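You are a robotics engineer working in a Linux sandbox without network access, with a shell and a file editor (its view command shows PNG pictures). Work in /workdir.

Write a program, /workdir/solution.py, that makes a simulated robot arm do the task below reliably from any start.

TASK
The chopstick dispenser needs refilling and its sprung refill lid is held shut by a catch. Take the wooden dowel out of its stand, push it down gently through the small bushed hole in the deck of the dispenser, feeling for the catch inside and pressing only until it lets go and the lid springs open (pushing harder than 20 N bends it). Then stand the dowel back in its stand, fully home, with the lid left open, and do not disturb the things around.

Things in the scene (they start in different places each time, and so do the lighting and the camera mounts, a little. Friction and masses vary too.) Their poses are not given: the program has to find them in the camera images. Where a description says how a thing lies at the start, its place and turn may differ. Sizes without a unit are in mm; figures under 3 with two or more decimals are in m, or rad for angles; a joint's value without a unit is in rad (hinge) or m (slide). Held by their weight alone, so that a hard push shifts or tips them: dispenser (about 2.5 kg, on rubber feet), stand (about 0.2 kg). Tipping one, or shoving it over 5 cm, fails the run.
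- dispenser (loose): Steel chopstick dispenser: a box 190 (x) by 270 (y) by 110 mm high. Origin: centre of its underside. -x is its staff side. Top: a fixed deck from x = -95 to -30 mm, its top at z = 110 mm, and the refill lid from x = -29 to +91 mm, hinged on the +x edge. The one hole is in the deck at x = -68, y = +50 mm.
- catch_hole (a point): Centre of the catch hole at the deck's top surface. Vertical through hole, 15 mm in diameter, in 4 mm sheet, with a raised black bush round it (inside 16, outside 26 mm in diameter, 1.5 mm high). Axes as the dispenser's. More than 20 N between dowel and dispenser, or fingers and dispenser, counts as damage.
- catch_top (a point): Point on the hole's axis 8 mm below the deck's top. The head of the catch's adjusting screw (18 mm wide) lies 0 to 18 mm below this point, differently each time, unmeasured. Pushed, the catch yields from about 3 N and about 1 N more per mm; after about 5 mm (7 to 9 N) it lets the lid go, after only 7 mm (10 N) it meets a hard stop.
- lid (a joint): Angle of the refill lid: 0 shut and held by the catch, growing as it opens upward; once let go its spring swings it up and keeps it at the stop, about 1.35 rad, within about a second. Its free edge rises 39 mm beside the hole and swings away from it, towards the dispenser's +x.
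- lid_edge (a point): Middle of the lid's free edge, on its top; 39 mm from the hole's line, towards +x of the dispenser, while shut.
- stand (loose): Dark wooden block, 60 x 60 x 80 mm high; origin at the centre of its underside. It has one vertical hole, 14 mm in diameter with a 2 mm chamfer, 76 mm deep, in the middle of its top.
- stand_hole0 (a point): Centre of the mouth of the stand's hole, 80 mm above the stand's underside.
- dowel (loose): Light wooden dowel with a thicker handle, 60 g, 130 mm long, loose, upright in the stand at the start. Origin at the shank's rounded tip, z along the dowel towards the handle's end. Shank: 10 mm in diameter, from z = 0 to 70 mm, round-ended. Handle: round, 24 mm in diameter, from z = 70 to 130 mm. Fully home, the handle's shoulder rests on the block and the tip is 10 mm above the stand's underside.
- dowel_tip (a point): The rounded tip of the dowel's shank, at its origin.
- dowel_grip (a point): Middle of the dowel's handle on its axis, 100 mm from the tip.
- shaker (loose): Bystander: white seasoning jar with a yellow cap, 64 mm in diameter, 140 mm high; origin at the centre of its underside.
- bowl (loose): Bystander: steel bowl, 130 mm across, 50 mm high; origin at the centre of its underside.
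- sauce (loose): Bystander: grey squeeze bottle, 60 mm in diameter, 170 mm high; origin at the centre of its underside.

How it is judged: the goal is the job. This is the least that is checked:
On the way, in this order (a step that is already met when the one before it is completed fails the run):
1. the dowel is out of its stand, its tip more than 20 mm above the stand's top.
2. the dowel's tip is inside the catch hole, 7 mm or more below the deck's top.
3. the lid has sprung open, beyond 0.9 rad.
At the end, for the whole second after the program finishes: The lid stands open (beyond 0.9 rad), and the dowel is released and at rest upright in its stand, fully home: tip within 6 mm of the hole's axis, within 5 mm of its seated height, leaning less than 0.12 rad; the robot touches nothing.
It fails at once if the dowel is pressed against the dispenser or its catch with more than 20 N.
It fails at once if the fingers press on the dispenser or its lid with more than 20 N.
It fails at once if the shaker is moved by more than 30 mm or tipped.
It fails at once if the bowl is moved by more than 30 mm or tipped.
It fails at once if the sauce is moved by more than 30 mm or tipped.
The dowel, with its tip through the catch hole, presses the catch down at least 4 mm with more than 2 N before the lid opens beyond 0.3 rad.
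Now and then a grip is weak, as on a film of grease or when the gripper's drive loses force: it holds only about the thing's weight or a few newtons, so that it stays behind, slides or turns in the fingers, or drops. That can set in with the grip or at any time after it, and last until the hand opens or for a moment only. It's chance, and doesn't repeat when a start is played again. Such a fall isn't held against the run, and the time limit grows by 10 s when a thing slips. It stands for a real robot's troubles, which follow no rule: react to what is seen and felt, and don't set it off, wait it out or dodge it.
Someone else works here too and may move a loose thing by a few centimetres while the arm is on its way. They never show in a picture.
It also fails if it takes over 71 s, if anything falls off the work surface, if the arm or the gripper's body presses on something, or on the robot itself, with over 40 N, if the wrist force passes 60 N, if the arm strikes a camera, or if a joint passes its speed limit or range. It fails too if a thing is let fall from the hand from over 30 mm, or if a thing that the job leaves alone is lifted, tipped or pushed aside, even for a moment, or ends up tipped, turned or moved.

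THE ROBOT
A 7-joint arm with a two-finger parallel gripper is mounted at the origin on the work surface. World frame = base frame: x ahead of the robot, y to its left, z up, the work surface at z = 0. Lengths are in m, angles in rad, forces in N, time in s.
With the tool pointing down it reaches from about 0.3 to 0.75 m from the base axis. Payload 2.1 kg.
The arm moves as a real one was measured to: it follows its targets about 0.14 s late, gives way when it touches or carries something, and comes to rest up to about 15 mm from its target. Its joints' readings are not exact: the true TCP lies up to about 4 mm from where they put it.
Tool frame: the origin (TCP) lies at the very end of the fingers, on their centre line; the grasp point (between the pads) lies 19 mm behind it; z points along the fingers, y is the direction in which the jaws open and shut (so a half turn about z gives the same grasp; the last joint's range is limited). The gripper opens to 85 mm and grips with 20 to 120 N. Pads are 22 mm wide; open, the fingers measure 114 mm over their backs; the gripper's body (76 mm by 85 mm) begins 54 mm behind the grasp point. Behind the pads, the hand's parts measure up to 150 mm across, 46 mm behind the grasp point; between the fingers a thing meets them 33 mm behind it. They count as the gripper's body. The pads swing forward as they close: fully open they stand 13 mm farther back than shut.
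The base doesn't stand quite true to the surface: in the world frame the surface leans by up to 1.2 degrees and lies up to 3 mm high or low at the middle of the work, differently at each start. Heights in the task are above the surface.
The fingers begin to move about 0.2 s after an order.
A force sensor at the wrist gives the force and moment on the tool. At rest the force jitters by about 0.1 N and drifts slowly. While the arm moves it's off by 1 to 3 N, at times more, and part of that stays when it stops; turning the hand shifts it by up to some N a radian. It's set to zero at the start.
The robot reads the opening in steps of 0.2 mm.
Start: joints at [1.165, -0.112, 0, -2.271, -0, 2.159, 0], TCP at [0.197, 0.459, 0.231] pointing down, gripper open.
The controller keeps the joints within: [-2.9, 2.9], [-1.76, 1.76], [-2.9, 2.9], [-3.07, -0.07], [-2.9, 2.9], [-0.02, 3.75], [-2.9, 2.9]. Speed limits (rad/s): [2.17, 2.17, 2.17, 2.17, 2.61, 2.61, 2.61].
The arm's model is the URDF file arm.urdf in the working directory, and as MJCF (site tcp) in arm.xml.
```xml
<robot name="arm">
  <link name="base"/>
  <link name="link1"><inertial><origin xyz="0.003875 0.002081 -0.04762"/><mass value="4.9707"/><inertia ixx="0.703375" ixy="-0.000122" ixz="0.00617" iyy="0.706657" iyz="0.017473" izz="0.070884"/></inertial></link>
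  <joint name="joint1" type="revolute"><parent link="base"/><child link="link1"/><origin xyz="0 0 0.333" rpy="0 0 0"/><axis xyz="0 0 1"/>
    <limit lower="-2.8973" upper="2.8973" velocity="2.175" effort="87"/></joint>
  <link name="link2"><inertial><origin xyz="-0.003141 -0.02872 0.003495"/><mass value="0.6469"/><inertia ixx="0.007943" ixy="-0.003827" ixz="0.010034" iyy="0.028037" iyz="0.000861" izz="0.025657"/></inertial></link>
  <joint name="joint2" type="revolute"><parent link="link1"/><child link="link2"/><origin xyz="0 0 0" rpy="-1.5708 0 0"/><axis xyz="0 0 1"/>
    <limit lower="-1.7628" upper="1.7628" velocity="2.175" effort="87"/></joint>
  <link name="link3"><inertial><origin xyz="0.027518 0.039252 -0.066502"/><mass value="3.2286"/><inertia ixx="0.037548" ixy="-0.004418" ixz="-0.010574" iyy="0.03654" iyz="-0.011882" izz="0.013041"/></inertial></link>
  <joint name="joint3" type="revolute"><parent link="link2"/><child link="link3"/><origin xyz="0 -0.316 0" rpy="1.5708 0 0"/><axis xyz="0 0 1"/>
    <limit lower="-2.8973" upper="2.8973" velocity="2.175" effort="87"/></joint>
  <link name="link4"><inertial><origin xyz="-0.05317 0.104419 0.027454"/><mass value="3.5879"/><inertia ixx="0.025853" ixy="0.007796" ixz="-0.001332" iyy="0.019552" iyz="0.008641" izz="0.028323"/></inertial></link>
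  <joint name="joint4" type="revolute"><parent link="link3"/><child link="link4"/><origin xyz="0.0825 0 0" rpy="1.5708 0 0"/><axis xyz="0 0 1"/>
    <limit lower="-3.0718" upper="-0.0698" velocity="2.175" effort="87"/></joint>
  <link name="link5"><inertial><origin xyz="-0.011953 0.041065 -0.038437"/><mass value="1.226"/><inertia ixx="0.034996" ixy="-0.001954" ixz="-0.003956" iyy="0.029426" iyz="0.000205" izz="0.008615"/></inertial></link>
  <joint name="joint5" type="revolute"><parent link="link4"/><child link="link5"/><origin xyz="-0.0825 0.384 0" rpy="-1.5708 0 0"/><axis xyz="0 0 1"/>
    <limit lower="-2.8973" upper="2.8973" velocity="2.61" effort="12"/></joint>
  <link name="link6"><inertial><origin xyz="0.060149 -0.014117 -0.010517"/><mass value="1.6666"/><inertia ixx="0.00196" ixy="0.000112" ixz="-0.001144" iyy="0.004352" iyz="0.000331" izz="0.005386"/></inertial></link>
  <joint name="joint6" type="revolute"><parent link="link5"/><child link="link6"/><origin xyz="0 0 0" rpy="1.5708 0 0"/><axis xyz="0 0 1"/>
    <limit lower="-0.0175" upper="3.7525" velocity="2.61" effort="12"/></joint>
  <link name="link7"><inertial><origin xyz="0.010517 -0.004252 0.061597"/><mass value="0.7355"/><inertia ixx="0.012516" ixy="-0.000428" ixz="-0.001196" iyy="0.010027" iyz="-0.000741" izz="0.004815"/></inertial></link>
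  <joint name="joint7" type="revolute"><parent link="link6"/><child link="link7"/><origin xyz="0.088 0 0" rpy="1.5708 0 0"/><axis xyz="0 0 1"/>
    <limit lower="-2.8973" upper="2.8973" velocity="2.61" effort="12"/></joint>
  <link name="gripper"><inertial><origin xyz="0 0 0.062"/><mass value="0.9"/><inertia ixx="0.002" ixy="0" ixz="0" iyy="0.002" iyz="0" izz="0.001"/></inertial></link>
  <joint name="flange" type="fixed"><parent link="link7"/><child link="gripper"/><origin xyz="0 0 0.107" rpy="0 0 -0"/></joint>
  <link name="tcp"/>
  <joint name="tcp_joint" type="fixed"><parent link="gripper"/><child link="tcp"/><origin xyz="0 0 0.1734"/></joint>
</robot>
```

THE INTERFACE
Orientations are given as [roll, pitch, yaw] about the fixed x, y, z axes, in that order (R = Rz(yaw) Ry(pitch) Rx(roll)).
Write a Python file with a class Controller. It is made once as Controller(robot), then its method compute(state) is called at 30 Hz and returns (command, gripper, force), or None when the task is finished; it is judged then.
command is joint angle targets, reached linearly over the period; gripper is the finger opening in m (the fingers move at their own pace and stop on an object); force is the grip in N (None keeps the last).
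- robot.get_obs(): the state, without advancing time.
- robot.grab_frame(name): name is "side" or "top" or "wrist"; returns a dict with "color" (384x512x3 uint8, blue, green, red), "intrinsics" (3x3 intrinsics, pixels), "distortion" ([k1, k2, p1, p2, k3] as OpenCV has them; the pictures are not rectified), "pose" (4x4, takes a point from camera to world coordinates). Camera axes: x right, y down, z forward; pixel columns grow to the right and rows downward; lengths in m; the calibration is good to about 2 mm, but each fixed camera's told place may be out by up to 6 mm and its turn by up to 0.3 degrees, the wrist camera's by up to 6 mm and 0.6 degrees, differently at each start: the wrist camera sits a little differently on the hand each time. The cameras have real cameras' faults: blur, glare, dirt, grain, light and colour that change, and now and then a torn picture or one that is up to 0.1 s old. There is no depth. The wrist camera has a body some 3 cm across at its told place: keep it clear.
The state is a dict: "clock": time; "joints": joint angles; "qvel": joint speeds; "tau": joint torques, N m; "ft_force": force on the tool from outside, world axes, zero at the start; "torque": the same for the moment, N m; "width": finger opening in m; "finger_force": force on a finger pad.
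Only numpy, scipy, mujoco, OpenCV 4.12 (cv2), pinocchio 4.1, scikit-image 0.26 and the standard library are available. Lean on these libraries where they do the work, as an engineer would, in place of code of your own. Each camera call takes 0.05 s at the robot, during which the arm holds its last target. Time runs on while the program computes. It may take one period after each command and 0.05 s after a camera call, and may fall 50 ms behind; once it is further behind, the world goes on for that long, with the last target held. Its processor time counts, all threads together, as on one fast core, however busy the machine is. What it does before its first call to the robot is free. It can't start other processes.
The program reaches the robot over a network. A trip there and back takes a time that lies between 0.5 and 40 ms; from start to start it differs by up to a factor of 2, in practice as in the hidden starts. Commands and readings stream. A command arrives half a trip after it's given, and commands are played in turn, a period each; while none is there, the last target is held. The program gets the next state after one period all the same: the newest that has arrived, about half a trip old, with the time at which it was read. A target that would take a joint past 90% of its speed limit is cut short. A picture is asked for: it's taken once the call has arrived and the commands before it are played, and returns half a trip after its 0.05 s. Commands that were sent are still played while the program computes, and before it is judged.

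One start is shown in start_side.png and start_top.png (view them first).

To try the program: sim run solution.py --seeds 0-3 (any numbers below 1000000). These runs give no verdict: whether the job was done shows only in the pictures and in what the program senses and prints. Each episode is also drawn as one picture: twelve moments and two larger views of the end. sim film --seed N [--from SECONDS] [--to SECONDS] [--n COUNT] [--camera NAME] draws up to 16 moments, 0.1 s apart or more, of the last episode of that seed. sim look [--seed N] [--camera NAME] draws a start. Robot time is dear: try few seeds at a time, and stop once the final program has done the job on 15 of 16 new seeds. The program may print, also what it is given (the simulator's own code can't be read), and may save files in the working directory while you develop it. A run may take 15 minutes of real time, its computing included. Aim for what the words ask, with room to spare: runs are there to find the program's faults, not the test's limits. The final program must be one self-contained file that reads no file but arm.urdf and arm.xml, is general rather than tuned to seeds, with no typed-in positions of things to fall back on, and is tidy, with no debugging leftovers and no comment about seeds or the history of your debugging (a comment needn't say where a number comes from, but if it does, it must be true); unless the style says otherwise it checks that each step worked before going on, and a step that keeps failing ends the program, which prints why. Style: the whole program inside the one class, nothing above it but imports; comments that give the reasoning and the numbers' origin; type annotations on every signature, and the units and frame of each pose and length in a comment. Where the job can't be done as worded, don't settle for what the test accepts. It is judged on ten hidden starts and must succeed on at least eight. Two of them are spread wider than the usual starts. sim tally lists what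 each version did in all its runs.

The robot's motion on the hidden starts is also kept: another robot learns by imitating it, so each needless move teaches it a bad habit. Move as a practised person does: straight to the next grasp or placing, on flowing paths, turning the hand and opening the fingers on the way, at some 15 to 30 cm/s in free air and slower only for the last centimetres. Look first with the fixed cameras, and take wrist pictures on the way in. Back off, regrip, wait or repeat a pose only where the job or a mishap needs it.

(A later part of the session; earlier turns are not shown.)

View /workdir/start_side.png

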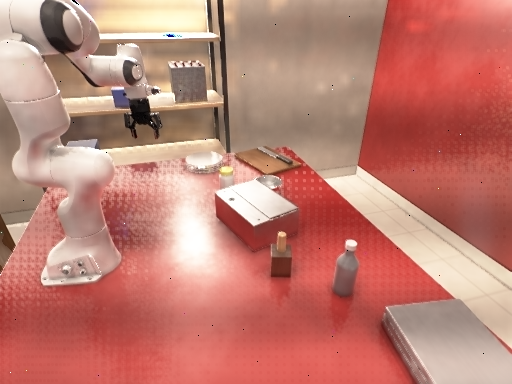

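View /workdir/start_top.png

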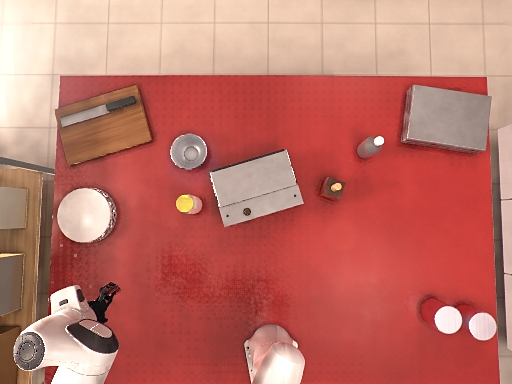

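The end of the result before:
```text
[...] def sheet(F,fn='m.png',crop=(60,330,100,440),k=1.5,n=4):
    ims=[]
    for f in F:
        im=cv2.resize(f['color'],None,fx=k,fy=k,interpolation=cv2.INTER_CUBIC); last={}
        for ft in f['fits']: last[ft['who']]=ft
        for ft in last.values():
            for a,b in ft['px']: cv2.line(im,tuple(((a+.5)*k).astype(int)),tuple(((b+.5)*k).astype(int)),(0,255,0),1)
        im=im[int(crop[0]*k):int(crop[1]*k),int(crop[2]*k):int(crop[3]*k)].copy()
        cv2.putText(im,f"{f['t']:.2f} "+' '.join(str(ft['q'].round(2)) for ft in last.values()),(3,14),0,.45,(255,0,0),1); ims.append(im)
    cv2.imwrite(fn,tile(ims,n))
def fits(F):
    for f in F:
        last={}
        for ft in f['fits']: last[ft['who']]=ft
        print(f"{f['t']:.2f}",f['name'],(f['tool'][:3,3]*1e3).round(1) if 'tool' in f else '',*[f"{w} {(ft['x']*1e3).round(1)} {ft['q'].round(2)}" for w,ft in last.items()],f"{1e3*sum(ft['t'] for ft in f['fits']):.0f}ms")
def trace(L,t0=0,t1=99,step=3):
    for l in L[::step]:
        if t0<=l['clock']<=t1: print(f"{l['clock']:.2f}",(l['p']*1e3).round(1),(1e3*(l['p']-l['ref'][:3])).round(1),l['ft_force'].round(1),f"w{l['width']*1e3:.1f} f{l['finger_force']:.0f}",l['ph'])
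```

```bash
cd /workdir && md5sum solution.py && sim run solution.py --seeds 200-203
```

```text
9d5586b13ccbba8534b9c4f194cddb8b  solution.py
seed 200: ran (15.93 s, 0.14 s of it while the program computed)
  peaks (forces smoothed over 0.04 s; joint_speed as a share of its limit): {'wrist_N': 6.67, 'joint_speed': 0.33}
  printed:
    Done: the lid is open and the dowel is back in its stand.
seed 201: ran (17.19 s, 0.47 s of it while the program computed)
  peaks (forces smoothed over 0.04 s; joint_speed as a share of its limit): {'wrist_N': 6.76, 'joint_speed': 0.29}
  printed:
    Done: the lid is open and the dowel is back in its stand.
seed 202: ran (17.04 s, 0.13 s of it while the program computed)
  peaks (forces smoothed over 0.04 s; joint_speed as a share of its limit): {'wrist_N': 7.0, 'joint_speed': 0.32}
  printed:
    Done: the lid is open and the dowel is back in its stand.
seed 203: ran (15.42 s, 0.18 s of it while the program computed)
  peaks (forces smoothed over 0.04 s; joint_speed as a share of its limit): {'wrist_N': 7.04, 'joint_speed': 0.35}
  printed:
    Done: the lid is open and the dowel is back in its stand.
seed 200 drawn, picture: /workdir/pics/film_51_200.png
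seed 201 drawn, picture: /workdir/pics/film_51_201.png
seed 202 drawn, picture: /workdir/pics/film_51_202.png
seed 203 drawn, picture: /workdir/pics/film_51_203.png
4 run
```

```bash
cd /workdir && cat > ends.py <<'E'
import cv2,glob,sys,numpy as np
ims=[]
for s in sys.argv[1:]:
    f=sorted(glob.glob(f'pics/film_*_{s}.png'))[-1]; im=cv2.imread(f)[675:]
    im=cv2.resize(im,None,fx=.75,fy=.75,interpolation=cv2.INTER_AREA); cv2.putText(im,s,(10,45),0,.9,(255,255,255),2); ims.append(im)
cv2.imwrite('m.png',np.vstack([np.hstack(ims[i:i+2]) for i in range(0,len(ims),2)]))
E
sim run solution.py --seeds 204-207; python ends.py 200 201 202 203 204 205 206 207
```

```text
seed 204: ran (14.62 s, 0.18 s of it while the program computed)
  peaks (forces smoothed over 0.04 s; joint_speed as a share of its limit): {'wrist_N': 7.08, 'joint_speed': 0.5}
  printed:
    Done: the lid is open and the dowel is back in its stand.
seed 205: ran (18.04 s, 0.29 s of it while the program computed)
  peaks (forces smoothed over 0.04 s; joint_speed as a share of its limit): {'wrist_N': 8.13, 'joint_speed': 0.29}; upsets: ['dispenser was moved 21 mm at 6.3 s']
  printed:
    Done: the lid is open and the dowel is back in its stand.
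seed 206: ran (16.95 s, 0.28 s of it while the program computed)
  peaks (forces smoothed over 0.04 s; joint_speed as a share of its limit): {'wrist_N': 7.04, 'joint_speed': 0.33}
  printed:
    Done: the lid is open and the dowel is back in its stand.
seed 207: ran (16.45 s, 0.35 s of it while the program computed)
  peaks (forces smoothed over 0.04 s; joint_speed as a share of its limit): {'wrist_N': 7.01, 'joint_speed': 0.4}; upsets: ['dispenser was moved 16 mm at 3.6 s']
  printed:
    Done: the lid is open and the dowel is back in its stand.
seed 204 drawn, picture: /workdir/pics/film_55_204.png
seed 205 drawn, picture: /workdir/pics/film_55_205.png
seed 206 drawn, picture: /workdir/pics/film_55_206.png
seed 207 drawn, picture: /workdir/pics/film_55_207.png
4 run
```

View /workdir/m.png

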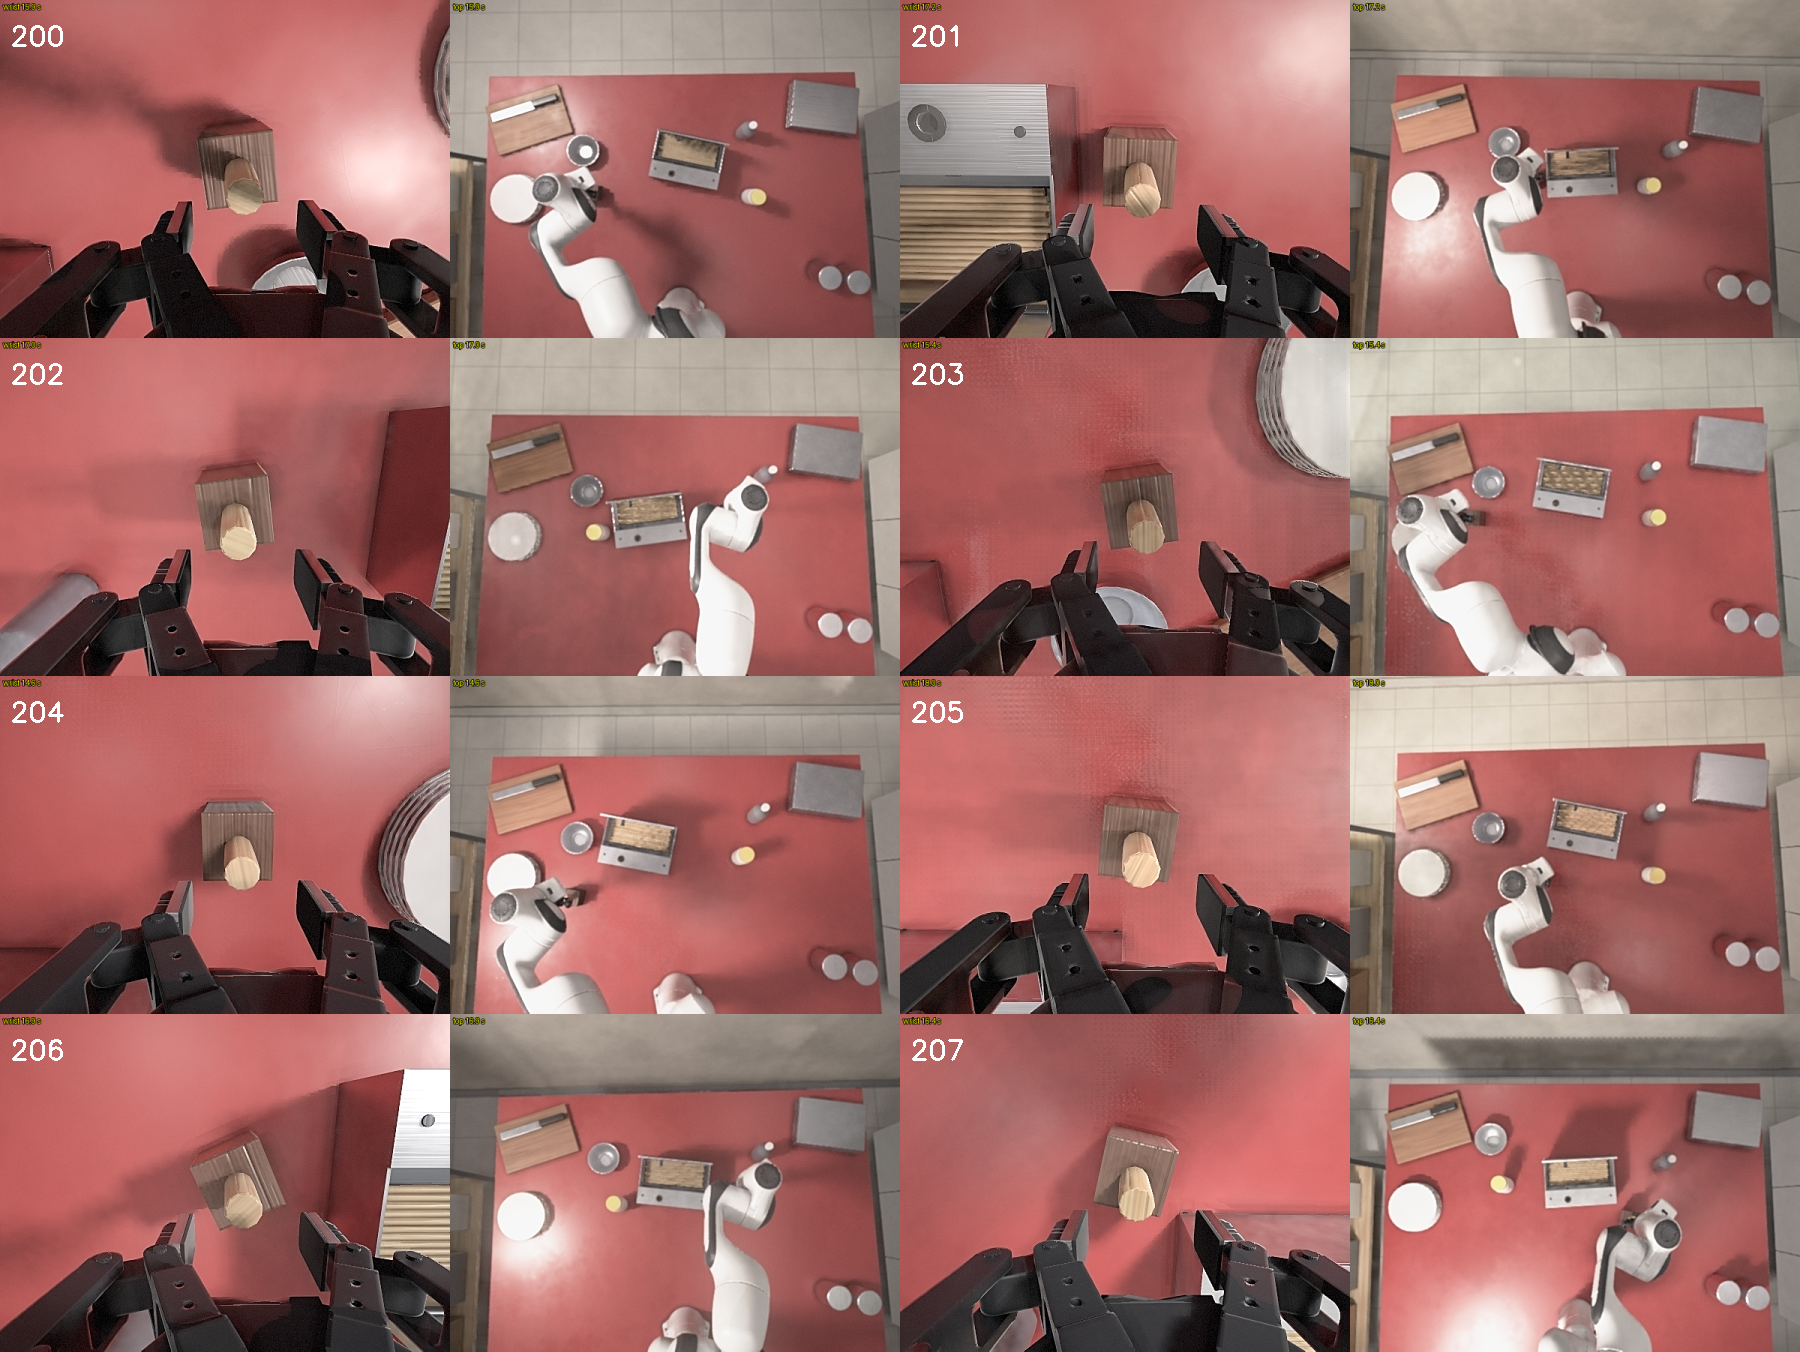

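```bash
cd /workdir && sim run solution.py --seeds 208-211
```

```text
seed 208: ran (20.21 s, 0.13 s of it while the program computed)
  peaks (forces smoothed over 0.04 s; joint_speed as a share of its limit): {'wrist_N': 6.91, 'joint_speed': 0.36}
  printed:
    The dowel slipped out of the fingers at 5.7 s.
    Done: the lid is open and the dowel is back in its stand.
seed 209: ran (17.07 s, 0.21 s of it while the program computed)
  peaks (forces smoothed over 0.04 s; joint_speed as a share of its limit): {'wrist_N': 7.19, 'joint_speed': 0.34}
  printed:
    Done: the lid is open and the dowel is back in its stand.
seed 210: ran (20.85 s, 0.19 s of it while the program computed)
  peaks (forces smoothed over 0.04 s; joint_speed as a share of its limit): {'wrist_N': 9.13, 'joint_speed': 0.41}; upsets: ['dispenser was moved 23 mm at 8.9 s']
  printed:
    Done: the lid is open and the dowel is back in its stand.
seed 211: ran (15.5 s, 0.23 s of it while the program computed)
  peaks (forces smoothed over 0.04 s; joint_speed as a share of its limit): {'wrist_N': 6.72, 'joint_speed': 0.33}
  printed:
    Done: the lid is open and the dowel is back in its stand.
seed 208 drawn, picture: /workdir/pics/film_59_208.png
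seed 209 drawn, picture: /workdir/pics/film_59_209.png
seed 210 drawn, picture: /workdir/pics/film_59_210.png
seed 211 drawn, picture: /workdir/pics/film_59_211.png
4 run
```

```bash
cd /workdir && sim run solution.py --seeds 212-215; python ends.py 208 209 210 211 212 213 214 215; sim film --seed 208 --from 3.5 --to 11 --n 16
```

```text
seed 212: ran (17.37 s, 0.13 s of it while the program computed)
  peaks (forces smoothed over 0.04 s; joint_speed as a share of its limit): {'wrist_N': 6.98, 'joint_speed': 0.4}
  printed:
    Done: the lid is open and the dowel is back in its stand.
seed 213: ran (15.97 s, 0.23 s of it while the program computed)
  peaks (forces smoothed over 0.04 s; joint_speed as a share of its limit): {'wrist_N': 7.0, 'joint_speed': 0.51}
  printed:
    Done: the lid is open and the dowel is back in its stand.
seed 214: ran (17.37 s, 0.19 s of it while the program computed)
  peaks (forces smoothed over 0.04 s; joint_speed as a share of its limit): {'wrist_N': 7.15, 'joint_speed': 0.33}; upsets: ['dispenser was moved 24 mm at 7.4 s']
  printed:
    Done: the lid is open and the dowel is back in its stand.
seed 215: ran (17.06 s, 0.71 s of it while the program computed)
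  peaks (forces smoothed over 0.04 s; joint_speed as a share of its limit): {'wrist_N': 6.65, 'joint_speed': 0.35}; upsets: ['dispenser was moved 25 mm at 6.6 s']
  printed:
    Done: the lid is open and the dowel is back in its stand.
seed 212 drawn, picture: /workdir/pics/film_63_212.png
seed 213 drawn, picture: /workdir/pics/film_63_213.png
seed 214 drawn, picture: /workdir/pics/film_63_214.png
seed 215 drawn, picture: /workdir/pics/film_63_215.png
4 run
picture: /workdir/pics/part_0_208.png
```

View /workdir/m.png

View /workdir/pics/part_0_208.png

```bash
cd /workdir && sim tally | tail -4; md5sum solution.py; sim film --seed 210 --from 7.5 --to 15 --n 16 --camera wrist
```

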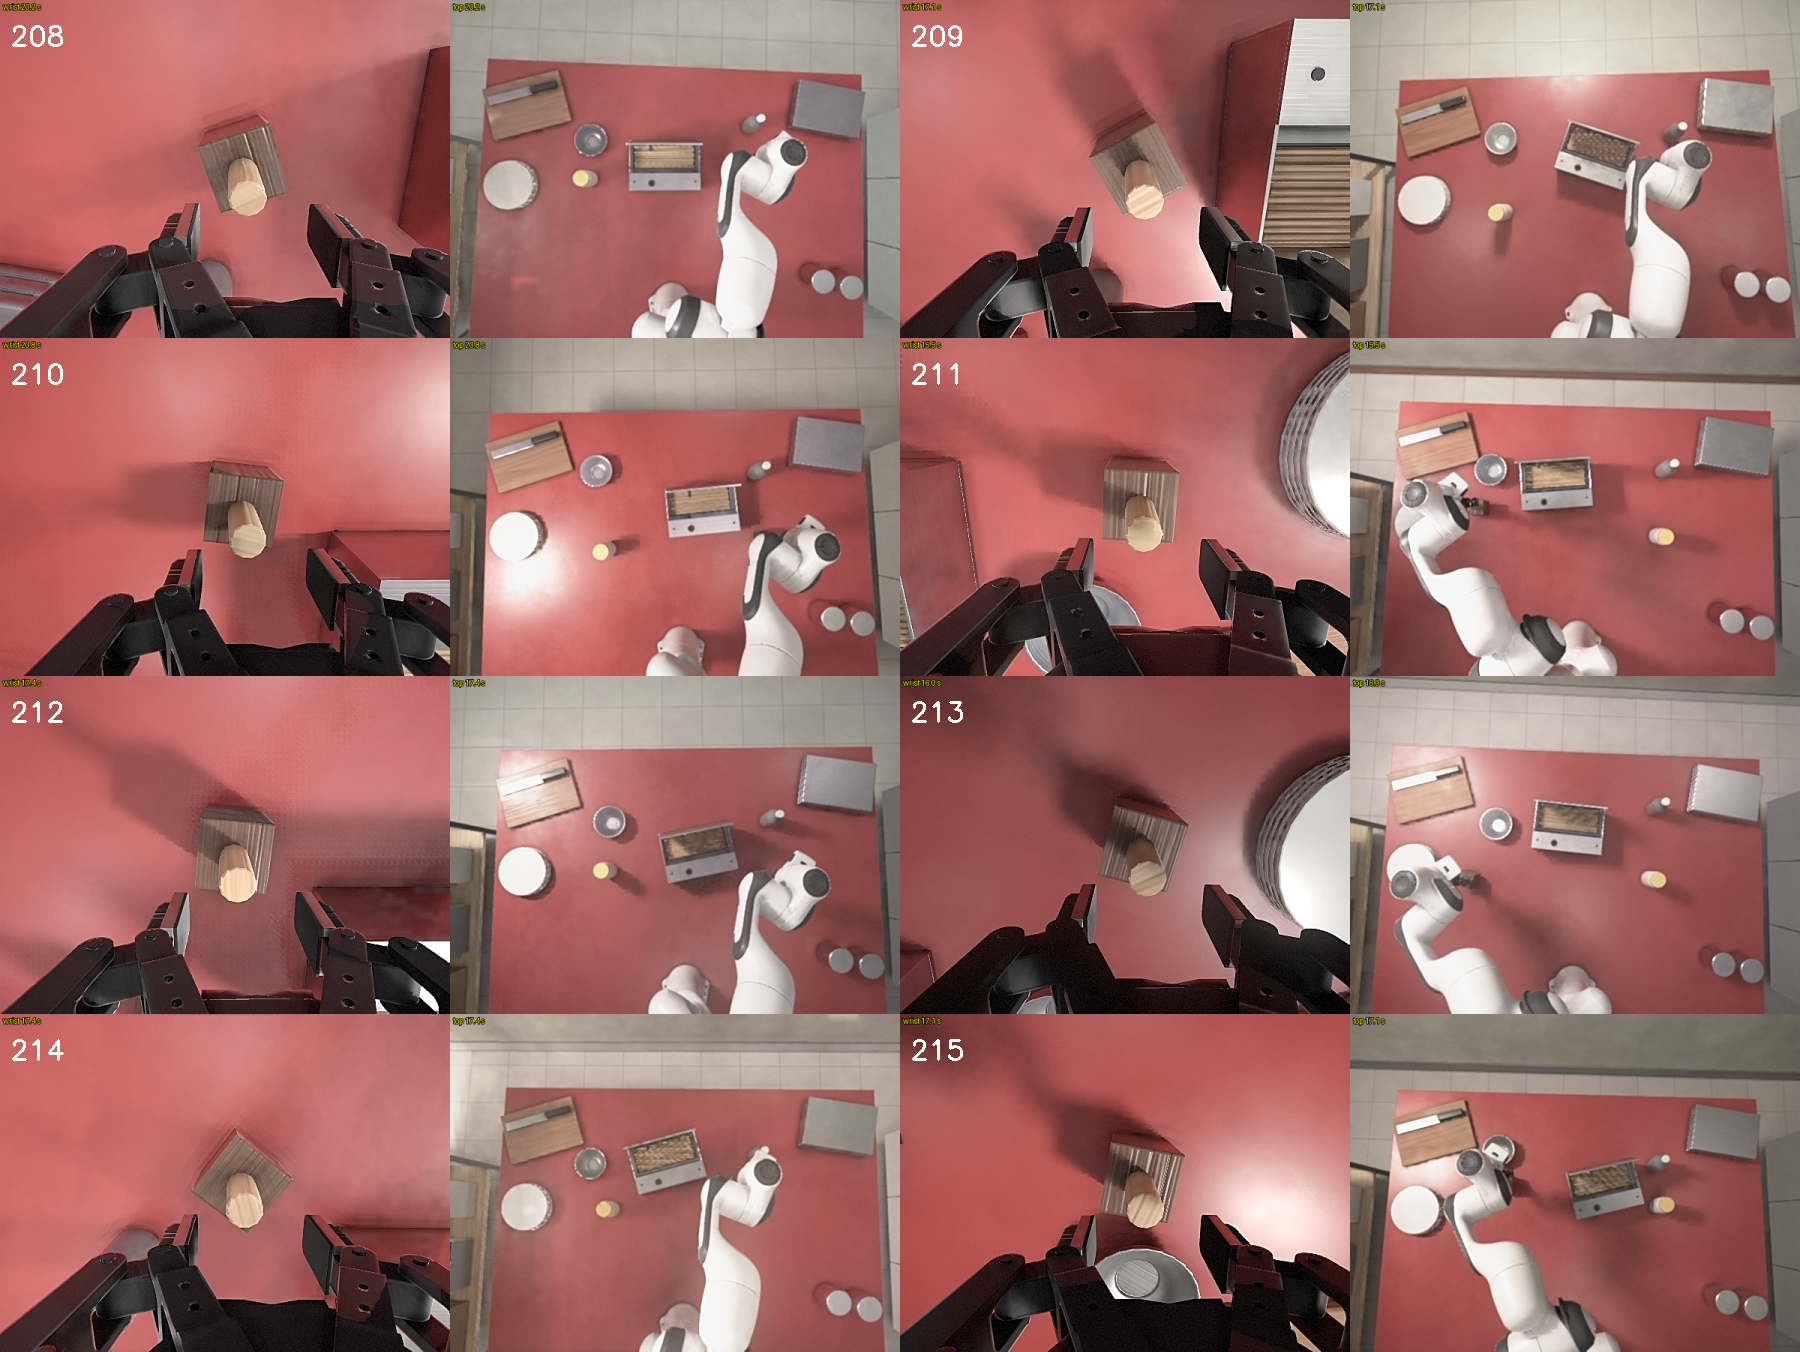

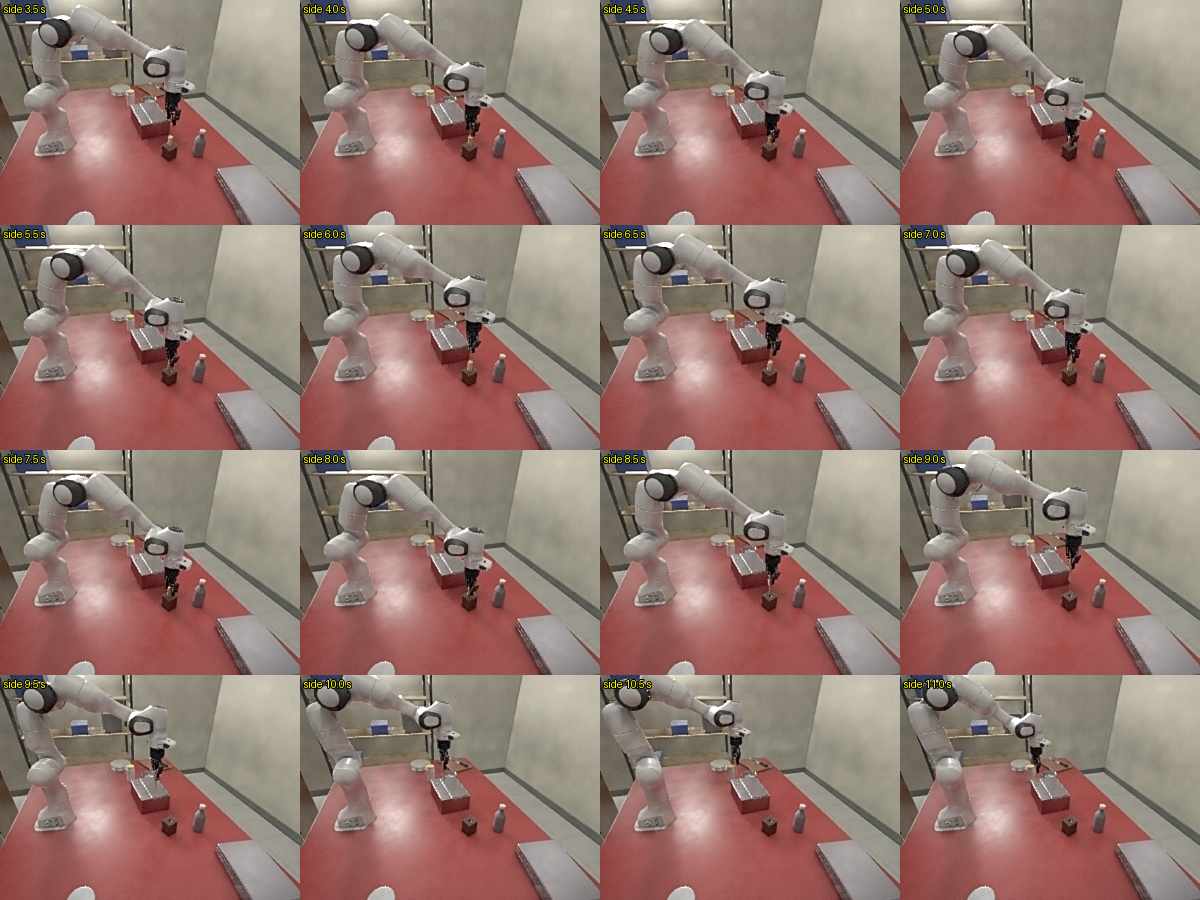

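```text
version 15, dev2.py: 2 runs, on seeds 19-20; peak wrist force 7 N, highest fall 108 mm, largest shift of a thing to be left alone 0 mm
version 16, dev.py: 2 runs, on seeds 21-22; peak wrist force 7 N, highest fall 0 mm, largest shift of a thing to be left alone 0 mm
version 17, dev2.py: 1 runs, on seeds 23; peak wrist force 7 N, highest fall 115 mm, largest shift of a thing to be left alone 0 mm
version 18, solution.py as it stands: 16 runs, on seeds 200-215; peak wrist force 9 N, highest fall 0 mm, largest shift of a thing to be left alone 0 mm
9d5586b13ccbba8534b9c4f194cddb8b  solution.py
picture: /workdir/pics/part_1_210.png
```

View /workdir/pics/part_1_210.png

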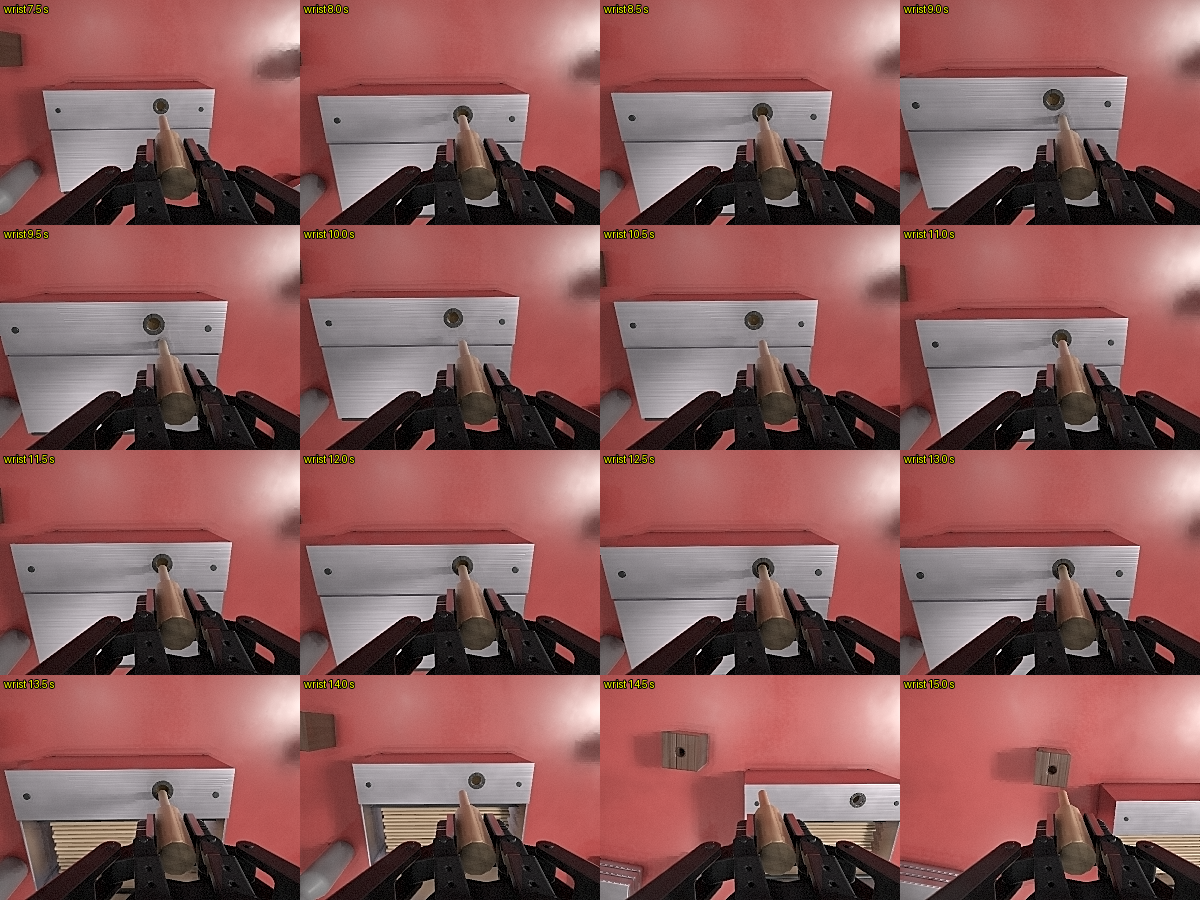

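```bash
cd /workdir && sim film --seed 205 --from 5.5 --to 11.5 --n 16 --camera wrist
```

```text
picture: /workdir/pics/part_2_205.png
```

View /workdir/pics/part_2_205.png

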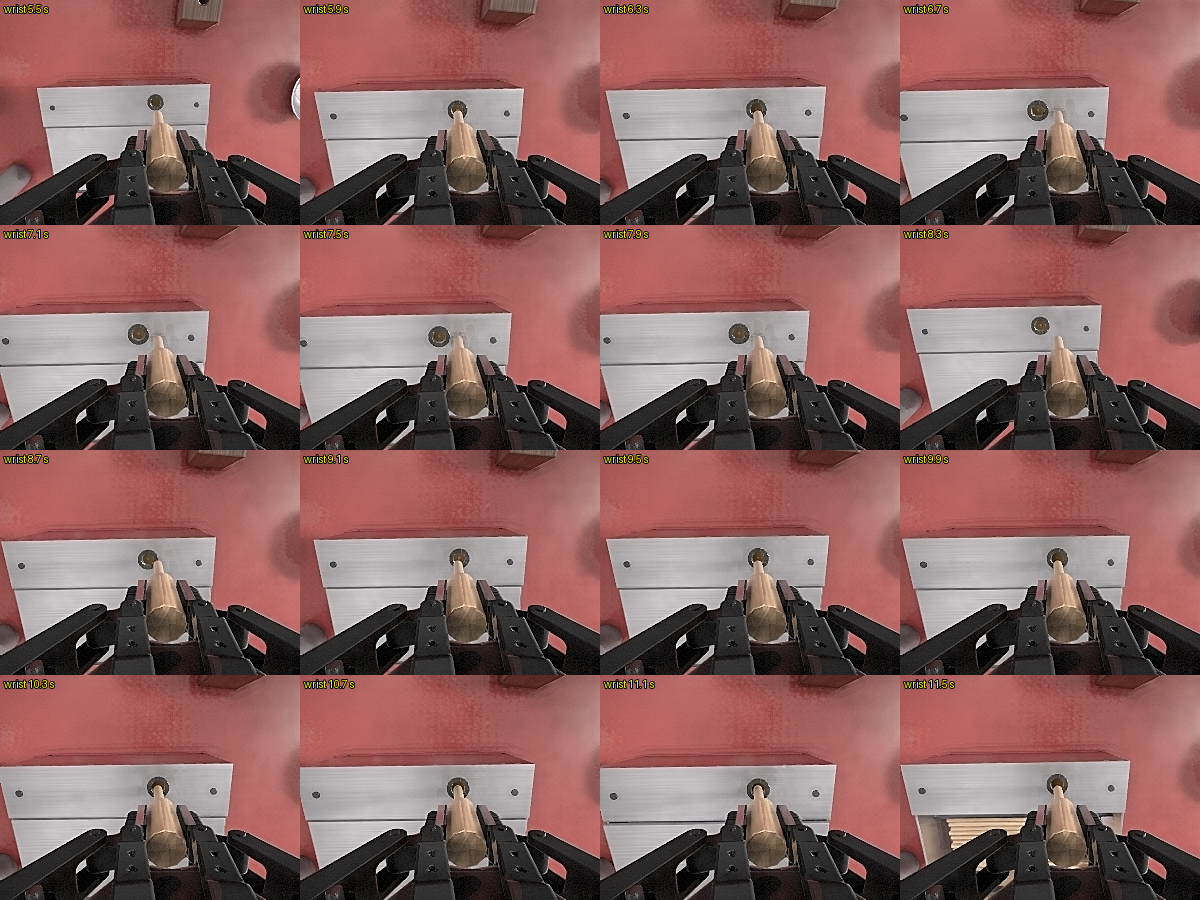

